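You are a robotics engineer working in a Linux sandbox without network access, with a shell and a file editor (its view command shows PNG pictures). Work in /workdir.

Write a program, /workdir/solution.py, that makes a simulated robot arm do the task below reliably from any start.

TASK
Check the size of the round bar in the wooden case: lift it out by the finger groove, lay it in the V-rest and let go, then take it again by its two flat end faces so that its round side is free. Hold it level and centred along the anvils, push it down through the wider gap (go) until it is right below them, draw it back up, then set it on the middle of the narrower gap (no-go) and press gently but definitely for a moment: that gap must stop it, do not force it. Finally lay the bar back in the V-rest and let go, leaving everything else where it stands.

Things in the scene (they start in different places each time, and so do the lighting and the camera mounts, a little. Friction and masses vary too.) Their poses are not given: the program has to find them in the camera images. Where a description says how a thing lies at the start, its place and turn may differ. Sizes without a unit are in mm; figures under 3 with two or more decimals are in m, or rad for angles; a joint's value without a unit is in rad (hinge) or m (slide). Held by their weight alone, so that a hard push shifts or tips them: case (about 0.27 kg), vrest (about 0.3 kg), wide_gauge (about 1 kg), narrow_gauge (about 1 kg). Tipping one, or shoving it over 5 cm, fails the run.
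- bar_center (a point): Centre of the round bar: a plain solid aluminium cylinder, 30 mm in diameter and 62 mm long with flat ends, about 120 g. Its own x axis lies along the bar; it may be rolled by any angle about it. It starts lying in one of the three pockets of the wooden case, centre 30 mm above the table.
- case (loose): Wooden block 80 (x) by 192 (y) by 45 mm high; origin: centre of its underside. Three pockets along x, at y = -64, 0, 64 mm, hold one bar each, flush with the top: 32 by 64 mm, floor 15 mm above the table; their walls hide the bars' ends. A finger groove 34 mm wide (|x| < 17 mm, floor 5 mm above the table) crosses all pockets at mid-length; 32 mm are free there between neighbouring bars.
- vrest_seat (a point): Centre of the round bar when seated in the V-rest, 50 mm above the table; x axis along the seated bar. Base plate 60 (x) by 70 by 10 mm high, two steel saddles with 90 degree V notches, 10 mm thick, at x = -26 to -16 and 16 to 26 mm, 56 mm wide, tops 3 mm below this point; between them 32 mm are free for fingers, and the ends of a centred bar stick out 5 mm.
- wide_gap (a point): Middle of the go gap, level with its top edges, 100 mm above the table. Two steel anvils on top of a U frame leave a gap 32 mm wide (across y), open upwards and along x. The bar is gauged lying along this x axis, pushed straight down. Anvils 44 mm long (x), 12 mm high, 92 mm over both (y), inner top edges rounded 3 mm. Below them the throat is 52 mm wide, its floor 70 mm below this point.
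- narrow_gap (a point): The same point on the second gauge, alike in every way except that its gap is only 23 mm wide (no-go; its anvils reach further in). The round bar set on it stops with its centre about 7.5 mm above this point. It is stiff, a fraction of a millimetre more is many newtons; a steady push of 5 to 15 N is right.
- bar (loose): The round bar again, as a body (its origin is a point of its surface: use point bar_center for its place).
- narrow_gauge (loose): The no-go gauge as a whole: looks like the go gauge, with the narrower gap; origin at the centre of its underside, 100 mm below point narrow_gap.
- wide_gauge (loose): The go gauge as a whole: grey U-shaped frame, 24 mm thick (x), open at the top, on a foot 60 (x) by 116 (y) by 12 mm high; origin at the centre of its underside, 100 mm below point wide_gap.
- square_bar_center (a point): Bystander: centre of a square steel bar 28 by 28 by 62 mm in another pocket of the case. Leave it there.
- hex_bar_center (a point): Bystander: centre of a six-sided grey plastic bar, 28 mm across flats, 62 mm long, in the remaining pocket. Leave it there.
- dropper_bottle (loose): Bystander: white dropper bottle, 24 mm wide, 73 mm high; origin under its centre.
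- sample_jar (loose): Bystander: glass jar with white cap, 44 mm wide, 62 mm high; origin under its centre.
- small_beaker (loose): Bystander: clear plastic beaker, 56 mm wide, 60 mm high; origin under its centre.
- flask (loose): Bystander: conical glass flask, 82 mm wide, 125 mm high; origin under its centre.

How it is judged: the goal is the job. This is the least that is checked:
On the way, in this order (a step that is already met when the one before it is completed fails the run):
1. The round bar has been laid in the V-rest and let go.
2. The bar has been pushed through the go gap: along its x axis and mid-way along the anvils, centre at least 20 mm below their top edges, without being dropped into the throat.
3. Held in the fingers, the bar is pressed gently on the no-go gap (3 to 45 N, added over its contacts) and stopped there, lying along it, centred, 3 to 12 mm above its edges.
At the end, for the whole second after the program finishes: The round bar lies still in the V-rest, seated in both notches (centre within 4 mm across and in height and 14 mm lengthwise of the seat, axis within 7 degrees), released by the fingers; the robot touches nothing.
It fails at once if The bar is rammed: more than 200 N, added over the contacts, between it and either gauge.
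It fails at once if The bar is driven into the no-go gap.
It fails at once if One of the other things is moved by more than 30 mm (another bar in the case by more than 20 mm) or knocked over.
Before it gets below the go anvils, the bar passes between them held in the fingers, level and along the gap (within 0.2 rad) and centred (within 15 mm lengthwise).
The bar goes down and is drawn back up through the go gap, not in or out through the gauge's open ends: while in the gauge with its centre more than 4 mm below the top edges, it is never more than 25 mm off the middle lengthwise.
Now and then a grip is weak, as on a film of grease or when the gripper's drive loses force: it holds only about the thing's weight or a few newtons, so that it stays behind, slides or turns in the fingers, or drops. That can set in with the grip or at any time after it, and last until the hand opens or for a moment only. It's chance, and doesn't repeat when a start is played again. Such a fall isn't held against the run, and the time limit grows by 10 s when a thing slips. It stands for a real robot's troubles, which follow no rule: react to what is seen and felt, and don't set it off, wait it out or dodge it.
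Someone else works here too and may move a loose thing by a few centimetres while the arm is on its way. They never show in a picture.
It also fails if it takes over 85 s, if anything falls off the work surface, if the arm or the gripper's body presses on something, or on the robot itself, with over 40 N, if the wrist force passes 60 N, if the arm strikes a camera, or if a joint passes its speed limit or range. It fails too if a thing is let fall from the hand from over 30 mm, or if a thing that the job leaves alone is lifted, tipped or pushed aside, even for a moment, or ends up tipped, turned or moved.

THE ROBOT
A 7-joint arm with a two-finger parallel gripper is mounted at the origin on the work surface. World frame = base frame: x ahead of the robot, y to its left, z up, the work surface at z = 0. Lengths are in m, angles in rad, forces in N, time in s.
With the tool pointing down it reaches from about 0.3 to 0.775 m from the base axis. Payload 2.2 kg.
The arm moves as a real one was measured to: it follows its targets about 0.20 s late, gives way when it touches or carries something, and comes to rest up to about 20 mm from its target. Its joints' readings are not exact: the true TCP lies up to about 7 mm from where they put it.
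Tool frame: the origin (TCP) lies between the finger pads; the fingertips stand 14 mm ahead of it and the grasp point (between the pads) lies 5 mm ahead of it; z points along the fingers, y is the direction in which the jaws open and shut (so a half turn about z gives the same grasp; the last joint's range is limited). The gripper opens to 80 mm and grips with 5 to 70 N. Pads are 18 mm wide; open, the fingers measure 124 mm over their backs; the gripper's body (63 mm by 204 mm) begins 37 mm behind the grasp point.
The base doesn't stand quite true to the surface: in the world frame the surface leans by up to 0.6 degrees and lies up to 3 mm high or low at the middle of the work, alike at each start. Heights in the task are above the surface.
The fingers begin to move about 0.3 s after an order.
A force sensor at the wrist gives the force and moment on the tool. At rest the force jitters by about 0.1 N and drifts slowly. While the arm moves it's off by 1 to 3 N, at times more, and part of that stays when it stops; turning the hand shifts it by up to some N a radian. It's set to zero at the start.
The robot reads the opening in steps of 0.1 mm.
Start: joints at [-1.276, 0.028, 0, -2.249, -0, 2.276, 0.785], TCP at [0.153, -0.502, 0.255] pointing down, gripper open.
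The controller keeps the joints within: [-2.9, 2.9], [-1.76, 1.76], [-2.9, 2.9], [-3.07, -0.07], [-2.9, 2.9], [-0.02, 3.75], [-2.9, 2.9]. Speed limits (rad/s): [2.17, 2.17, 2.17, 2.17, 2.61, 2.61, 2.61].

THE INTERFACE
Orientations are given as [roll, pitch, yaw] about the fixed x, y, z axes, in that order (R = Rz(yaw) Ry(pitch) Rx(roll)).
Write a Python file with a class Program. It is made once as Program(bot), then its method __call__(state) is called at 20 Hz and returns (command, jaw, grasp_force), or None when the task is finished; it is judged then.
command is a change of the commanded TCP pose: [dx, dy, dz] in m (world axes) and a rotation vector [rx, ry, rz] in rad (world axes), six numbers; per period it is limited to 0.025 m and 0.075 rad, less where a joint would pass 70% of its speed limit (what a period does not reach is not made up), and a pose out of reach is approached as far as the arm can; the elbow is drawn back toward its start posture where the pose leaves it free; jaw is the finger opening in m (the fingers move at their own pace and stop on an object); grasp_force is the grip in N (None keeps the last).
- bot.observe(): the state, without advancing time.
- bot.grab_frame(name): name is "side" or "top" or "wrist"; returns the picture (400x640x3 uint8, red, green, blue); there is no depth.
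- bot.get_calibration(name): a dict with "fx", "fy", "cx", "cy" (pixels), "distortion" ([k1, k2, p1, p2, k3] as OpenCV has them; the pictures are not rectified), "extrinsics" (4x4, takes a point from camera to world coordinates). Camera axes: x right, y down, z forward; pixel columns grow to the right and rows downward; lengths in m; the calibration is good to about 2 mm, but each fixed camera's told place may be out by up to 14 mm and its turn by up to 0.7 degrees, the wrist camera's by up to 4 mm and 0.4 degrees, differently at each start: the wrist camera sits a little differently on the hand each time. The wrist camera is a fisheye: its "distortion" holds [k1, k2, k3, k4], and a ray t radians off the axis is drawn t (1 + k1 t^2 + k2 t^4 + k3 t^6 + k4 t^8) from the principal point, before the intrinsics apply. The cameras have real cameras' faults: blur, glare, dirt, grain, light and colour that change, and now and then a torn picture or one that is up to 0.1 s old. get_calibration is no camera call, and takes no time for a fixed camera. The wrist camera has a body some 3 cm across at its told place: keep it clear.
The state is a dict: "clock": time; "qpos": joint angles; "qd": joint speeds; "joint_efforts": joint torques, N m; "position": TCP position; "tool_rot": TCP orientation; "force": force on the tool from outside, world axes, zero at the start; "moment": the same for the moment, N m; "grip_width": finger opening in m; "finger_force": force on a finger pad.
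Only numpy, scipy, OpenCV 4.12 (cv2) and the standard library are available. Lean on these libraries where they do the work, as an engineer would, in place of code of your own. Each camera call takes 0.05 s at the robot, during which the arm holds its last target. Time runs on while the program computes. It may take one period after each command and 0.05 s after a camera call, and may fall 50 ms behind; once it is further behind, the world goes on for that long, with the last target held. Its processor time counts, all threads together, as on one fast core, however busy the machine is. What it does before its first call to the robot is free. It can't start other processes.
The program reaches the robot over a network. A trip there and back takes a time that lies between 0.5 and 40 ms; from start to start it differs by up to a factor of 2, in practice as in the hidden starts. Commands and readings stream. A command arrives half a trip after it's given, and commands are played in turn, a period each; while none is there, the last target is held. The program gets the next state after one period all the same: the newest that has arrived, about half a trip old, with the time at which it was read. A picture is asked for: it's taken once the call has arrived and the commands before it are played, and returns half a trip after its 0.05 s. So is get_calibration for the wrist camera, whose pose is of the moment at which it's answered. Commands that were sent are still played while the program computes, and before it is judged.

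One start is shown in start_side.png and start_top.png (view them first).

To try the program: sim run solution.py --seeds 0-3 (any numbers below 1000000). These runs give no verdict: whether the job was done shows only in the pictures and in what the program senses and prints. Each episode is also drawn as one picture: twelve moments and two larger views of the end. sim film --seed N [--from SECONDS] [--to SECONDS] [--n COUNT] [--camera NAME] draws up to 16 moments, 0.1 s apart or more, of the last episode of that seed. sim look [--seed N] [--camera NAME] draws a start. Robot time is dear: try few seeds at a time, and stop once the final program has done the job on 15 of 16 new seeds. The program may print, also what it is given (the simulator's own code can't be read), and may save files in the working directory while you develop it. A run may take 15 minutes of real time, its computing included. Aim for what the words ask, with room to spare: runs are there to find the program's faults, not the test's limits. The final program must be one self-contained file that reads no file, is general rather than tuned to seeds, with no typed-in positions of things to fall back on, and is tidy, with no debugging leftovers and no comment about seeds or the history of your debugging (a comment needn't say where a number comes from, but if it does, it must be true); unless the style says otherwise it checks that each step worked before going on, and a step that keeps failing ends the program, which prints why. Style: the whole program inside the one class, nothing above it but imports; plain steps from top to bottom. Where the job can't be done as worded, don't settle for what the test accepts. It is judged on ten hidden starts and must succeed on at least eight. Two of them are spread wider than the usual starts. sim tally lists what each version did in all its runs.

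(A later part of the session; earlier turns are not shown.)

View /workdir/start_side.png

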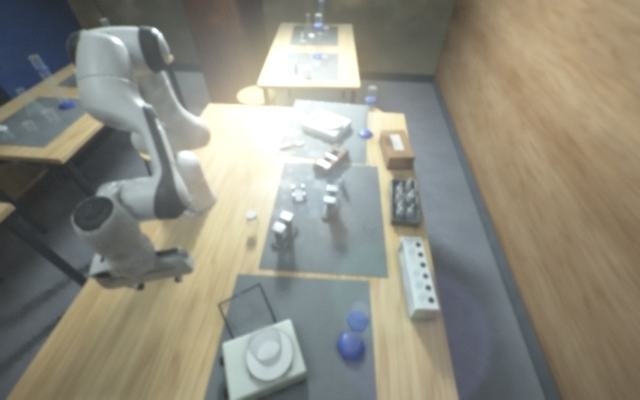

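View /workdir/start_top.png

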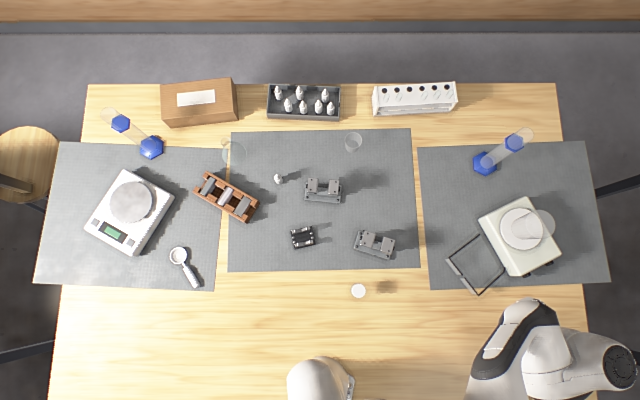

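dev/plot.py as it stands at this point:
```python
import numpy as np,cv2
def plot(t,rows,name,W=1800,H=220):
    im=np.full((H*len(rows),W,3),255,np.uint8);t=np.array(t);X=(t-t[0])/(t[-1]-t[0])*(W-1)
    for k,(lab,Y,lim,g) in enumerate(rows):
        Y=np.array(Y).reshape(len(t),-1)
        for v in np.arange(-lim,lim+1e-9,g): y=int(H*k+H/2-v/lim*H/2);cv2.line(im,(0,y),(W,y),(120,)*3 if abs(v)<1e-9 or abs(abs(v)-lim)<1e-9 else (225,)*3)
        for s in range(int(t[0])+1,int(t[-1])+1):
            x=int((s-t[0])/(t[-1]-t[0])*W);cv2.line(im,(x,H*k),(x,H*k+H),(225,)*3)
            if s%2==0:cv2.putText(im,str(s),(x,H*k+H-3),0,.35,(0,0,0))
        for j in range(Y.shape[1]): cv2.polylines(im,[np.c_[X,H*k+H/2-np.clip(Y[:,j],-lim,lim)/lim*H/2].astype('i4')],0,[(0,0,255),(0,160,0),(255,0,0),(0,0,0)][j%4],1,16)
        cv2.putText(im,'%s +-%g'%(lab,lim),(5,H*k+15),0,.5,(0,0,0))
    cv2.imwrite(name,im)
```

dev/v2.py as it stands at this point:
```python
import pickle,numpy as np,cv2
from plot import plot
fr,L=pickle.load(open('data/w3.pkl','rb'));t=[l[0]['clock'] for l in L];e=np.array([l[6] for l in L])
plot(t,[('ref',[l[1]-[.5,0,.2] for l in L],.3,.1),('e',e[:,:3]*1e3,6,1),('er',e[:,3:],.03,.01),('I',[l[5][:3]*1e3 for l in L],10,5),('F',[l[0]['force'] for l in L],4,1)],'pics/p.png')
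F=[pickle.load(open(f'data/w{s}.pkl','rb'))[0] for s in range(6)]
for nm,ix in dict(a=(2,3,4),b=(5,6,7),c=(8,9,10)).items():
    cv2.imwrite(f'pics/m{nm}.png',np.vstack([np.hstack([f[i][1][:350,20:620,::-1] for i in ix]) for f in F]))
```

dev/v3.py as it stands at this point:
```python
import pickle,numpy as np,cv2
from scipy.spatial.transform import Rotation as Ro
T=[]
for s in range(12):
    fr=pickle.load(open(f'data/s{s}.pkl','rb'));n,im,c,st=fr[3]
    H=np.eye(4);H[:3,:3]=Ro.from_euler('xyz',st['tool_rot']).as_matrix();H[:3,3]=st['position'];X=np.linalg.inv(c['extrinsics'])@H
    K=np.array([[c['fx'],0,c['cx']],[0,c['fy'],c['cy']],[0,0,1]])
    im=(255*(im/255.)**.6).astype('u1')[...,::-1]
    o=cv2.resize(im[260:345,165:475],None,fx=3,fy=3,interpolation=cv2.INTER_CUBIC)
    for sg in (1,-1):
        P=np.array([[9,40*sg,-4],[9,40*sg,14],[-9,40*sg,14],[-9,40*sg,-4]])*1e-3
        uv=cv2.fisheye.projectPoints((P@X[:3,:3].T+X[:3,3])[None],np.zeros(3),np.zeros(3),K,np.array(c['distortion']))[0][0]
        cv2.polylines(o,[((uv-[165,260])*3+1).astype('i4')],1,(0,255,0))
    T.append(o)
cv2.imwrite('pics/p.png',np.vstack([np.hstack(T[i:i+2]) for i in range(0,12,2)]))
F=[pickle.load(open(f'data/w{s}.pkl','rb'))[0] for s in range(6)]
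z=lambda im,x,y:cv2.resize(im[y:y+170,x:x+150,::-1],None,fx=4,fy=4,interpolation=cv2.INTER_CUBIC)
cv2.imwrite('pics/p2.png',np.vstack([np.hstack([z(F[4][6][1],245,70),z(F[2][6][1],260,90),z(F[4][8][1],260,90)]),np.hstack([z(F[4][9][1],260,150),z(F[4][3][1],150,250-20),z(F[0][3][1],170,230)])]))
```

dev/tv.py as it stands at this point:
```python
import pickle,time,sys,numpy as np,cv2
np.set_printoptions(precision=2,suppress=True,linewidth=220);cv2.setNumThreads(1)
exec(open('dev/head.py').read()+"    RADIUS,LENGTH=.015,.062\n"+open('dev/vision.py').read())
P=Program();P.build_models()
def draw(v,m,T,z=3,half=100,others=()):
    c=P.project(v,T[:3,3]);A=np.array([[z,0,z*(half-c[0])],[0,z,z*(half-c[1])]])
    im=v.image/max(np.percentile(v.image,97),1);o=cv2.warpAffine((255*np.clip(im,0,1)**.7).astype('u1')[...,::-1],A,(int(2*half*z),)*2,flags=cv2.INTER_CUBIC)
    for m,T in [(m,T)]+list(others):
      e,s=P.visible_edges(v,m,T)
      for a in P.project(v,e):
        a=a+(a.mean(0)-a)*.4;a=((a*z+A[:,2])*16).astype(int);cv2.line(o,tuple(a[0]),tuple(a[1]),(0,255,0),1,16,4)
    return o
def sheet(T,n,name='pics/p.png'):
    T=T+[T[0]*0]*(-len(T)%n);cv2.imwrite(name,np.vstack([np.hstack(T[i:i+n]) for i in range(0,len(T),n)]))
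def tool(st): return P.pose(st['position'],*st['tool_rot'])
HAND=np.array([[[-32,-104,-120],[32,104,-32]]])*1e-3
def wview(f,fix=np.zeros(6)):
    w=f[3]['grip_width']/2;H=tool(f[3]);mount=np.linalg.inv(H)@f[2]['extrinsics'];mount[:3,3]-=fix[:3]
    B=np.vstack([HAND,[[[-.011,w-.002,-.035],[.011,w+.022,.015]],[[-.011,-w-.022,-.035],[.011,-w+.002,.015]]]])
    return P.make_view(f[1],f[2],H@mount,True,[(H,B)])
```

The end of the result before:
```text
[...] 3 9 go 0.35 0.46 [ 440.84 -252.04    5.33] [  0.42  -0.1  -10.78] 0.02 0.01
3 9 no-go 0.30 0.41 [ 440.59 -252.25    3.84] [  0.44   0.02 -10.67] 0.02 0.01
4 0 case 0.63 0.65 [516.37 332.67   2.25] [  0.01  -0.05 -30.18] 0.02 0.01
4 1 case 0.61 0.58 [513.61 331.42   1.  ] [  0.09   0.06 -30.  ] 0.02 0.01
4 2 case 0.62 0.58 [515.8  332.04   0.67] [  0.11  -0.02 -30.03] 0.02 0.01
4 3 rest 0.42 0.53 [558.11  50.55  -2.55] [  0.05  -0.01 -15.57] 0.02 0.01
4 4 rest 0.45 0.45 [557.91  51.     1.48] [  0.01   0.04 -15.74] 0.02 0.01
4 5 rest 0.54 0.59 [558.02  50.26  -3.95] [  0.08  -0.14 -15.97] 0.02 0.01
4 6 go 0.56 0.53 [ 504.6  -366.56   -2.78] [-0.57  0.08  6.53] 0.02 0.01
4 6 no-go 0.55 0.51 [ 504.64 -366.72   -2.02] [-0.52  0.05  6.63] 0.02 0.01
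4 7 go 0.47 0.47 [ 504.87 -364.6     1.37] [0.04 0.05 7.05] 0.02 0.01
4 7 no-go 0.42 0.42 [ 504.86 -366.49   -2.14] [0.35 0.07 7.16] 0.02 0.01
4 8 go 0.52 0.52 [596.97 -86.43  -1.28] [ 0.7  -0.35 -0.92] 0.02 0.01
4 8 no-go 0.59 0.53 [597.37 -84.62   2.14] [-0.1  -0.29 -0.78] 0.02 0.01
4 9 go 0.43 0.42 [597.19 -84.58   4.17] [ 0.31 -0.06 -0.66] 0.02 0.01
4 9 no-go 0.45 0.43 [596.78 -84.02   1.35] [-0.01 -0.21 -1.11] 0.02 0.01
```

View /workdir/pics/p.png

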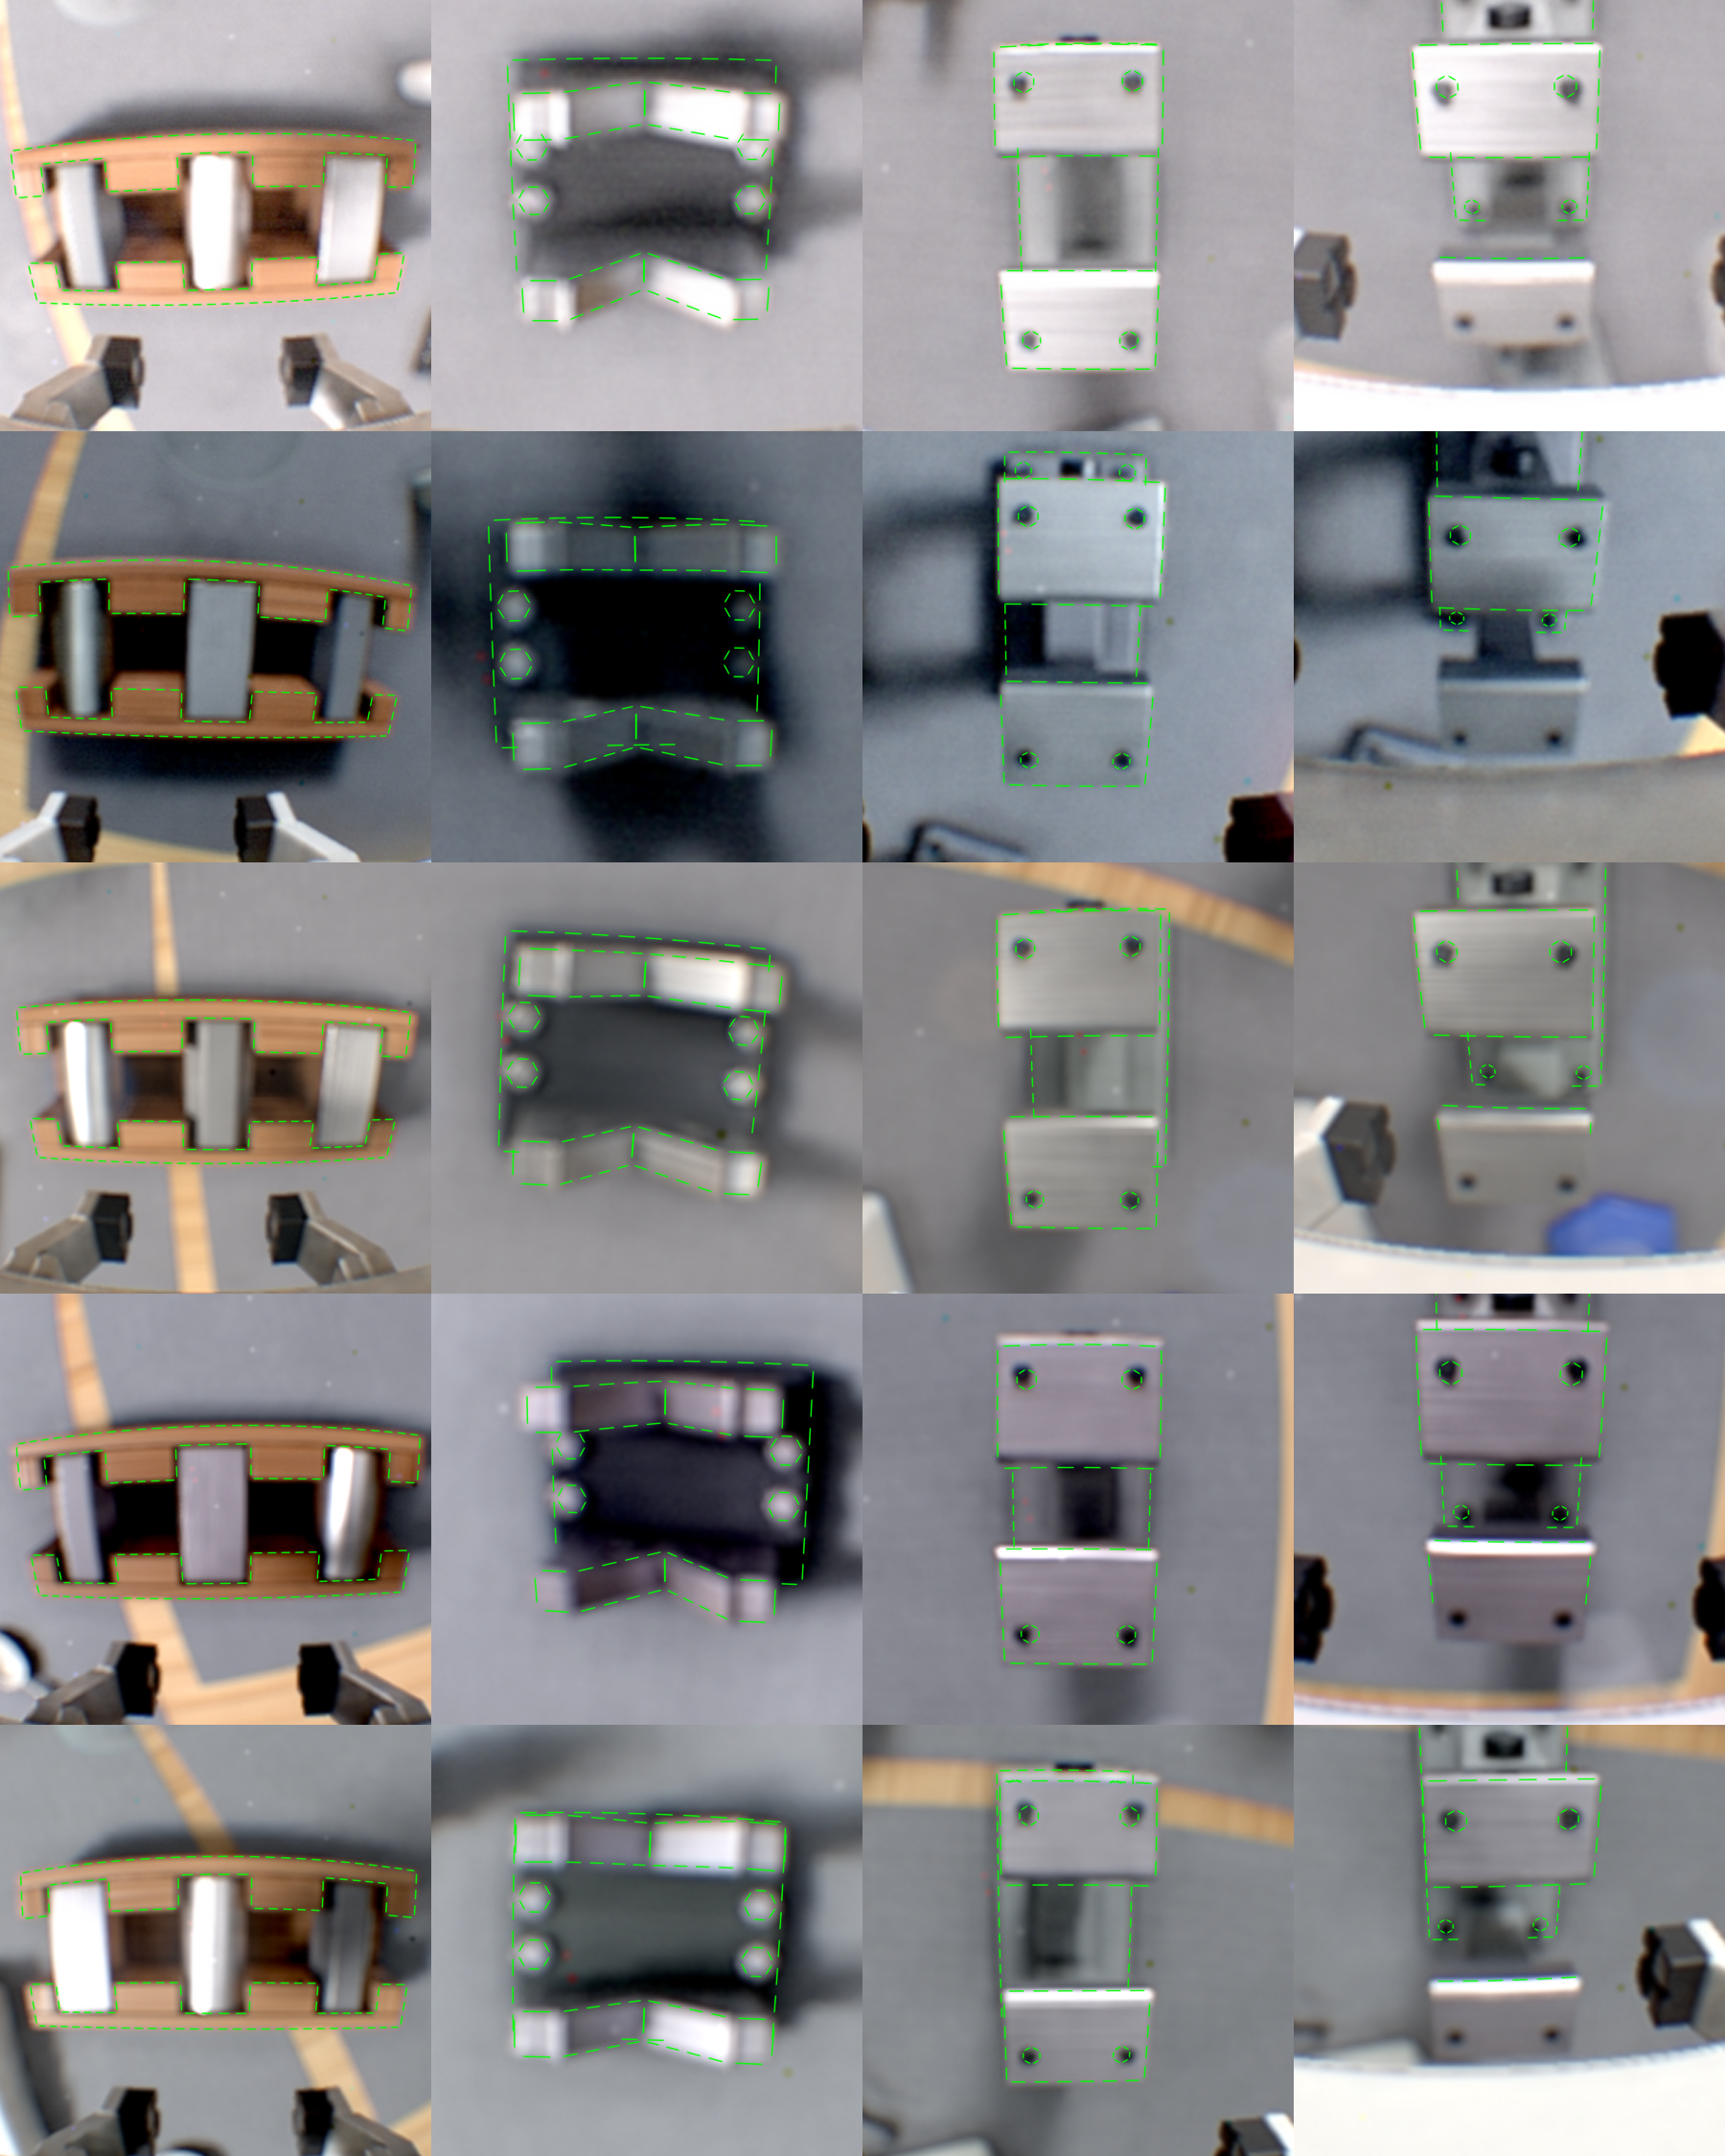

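```bash
cd /workdir; sed -i 's/\[\[\[-32,-104,-120\],\[32,104,-32\]\]\]/[[[-32,-104,-120],[22,104,-32]]]/' dev/tv.py; cat > dev/t2.py <<'E'
exec(open('dev/tv.py').read())
from plot import plot
T=[];
for s in range(6):
    fr=pickle.load(open(f'data/w{s}.pkl','rb'))[0]
    for k in (8,10):
        if (s,k)==(5,10):continue
        f=fr[k];kind,b=f[4];v=wview(f);res=[]
        for name in ['go','no-go']:
            m=P.models[name];T0=P.pose([b[1],b[2],m.height],yaw=b[3])
            sc,T1=P.search(v,m,T0,.05,np.arange(-.3,.31,.05),.0015)[0]
            T2,q=P.refine([v],m,T1,T1,[.02,.02,.006,.008,.008,.2]);res.append((q,T2))
        T2=max(res,key=lambda r:r[0])[1]
        G=np.stack(np.meshgrid(np.arange(-25,25,1/6),np.arange(50,-50,-1/6),[0]),-1)[:,:,0]*1e-3
        o=P.sample(v,P.apply(T2,G));o=(255*np.clip(o/np.percentile(o,98),0,1)).astype('u1')[...,::-1].copy()
        for y in (11.5,16,36,46):
            for sg in(1,-1):r=int((50-sg*y)*6);o[r,:40]=o[r,-40:]=o[r,140:160]=(0,255,0)
        for x in (14,22):
            for sg in(1,-1):r=int((25+sg*x)*6);o[:60,r]=o[-60:,r]=(0,255,0)
        T.append(o)
sheet(T,6,'pics/p2.png')
T=[];O=[]
for s in range(24):
    fr=pickle.load(open(f'data/s{s}.pkl','rb'));f=fr[3];H=tool(f[3]);mount=np.linalg.inv(H)@f[2]['extrinsics']
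    vs=[P.make_view(f[1],f[2],mount,True) for f in fr[3:5]];m=P.models['pads'];r=[]
    for v in vs:
        sc,T1=P.search(v,m,np.eye(4),.009,[0],.0005)[0]
        T2,q=P.refine([v],m,T1,np.eye(4),[.003,.003,.003,.004,.004,.004]);r.append(P.difference(T2,np.eye(4))*1e3)
    print(s,'%.2f %.2f'%(sc,q),*r);O.append(r[0])
    if s<12:T.append(draw(v,m,T2,3,150)[330:570])
print(np.mean(O,0),np.std(O,0));sheet(T,2)
E
OMP_NUM_THREADS=1 python3 dev/t2.py
```

View /workdir/pics/p.png

View /workdir/pics/p2.png

```text
0 0.23 0.39 [ 2.98 -0.77 -1.27  0.21  0.03 -0.21] [ 0.96  2.03  0.54 -0.26  0.    0.18]
1 0.35 0.18 [ 2.97  1.99  2.03 -0.3   0.02  0.22] [ 3.11  2.57  1.95 -0.31  0.03  0.19]
2 0.18 0.64 [ 4.7  -2.41 -0.3   0.07  0.04  0.1 ] [-3.16 -0.82 -1.27 -0.56 -0.05  0.59]
3 0.14 0.69 [ 3.29  5.71  3.13 -0.36  0.03  0.06] [-1.18  2.26 -1.79 -0.15  0.    0.15]
4 0.24 0.15 [-2.19 -0.05  2.3   0.04 -0.02 -0.05] [-1.61 -1.24 -0.9   0.05 -0.02  0.02]
5 0.22 0.37 [ 0.31  1.52 -0.6  -0.03  0.   -0.05] [ 1.06  1.51 -1.08 -0.07 -0.   -0.01]
6 0.20 0.52 [ 4.6   1.78  0.62 -0.23  0.05  0.14] [ 6.04  1.84  1.44  0.1   0.06 -0.22]
7 0.18 0.30 [ 1.49  3.62 -0.48  0.01  0.02 -0.21] [ 1.59  3.57 -0.37 -0.01  0.02 -0.18]
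8 0.18 0.31 [ 1.67 -3.   -0.56  0.13  0.01  0.04] [ 2.89 -3.77 -2.4   0.15  0.02  0.1 ]
9 0.30 0.22 [ 2.88 -3.9   2.67  0.36  0.03 -0.19] [ 0.16 -5.59  1.27  0.35  0.01 -0.14]
10 0.30 0.18 [ 4.13  4.04  2.79 -0.08  0.03 -0.14] [ 3.61  0.4   3.39 -0.15  0.03  0.14]
11 0.17 0.36 [ 0.12 -3.86 -1.92  0.18 -0.    0.05] [ 1.69  3.47 -1.33 -0.19  0.02 -0.03]
12 0.21 0.55 [-1.33  5.64 -0.85 -0.19 -0.01 -0.24] [-1.27  5.62 -0.83 -0.27 -0.01 -0.15]
13 0.20 0.18 [ 3.65 -2.55  2.36  0.35  0.03 -0.24] [ 0.94  1.11  1.03 -0.13  0.    0.09]
14 0.26 0.55 [-2.91  3.07 -1.37 -0.23 -0.06  0.03] [-2.58  3.29 -1.74 -0.28 -0.06  0.06]
15 0.26 0.85 [-2.66 -2.82  0.17  0.   -0.01  0.18] [-2.68 -2.83  0.14  0.01 -0.01  0.17]
16 0.18 0.28 [ 0.17 -1.    1.88  0.1  -0.   -0.04] [-0.04 -0.13 -0.79  0.05 -0.   -0.04]
17 0.09 0.81 [-0.51  0.19 -0.49 -0.56 -0.    0.76] [-1.48 -0.21  0.4  -0.1  -0.02  0.17]
18 0.18 0.26 [-0.49 -2.27  0.73  0.03 -0.01  0.03] [-0.94 -5.69  1.14  0.14 -0.    0.12]
19 0.23 0.34 [-0.11 -0.36  4.03 -0.21 -0.    0.23] [ 2.9   1.36  0.97 -0.18  0.02  0.11]
20 0.19 0.34 [ 2.45  5.27  3.9  -0.43  0.02  0.19] [ 1.3   1.8   2.25 -0.03  0.02 -0.11]
21 0.18 0.49 [-0.54  1.76 -0.66 -0.64 -0.    0.61] [ 0.51  6.46 -2.1  -0.38 -0.01 -0.03]
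22 0.23 0.01 [-2.16 -0.74 -0.13  0.28 -0.05 -0.18] [-0.11 -0.11 -0.01  0.   -0.    0.  ]
23 0.24 0.41 [ 0.98 -0.06  0.47 -0.44  0.01  0.44] [ 1.01 -0.05  0.56 -0.42  0.01  0.42]
[ 0.98  0.45  0.77 -0.08  0.01  0.06] [2.3  2.93 1.72 0.27 0.03 0.25]
```

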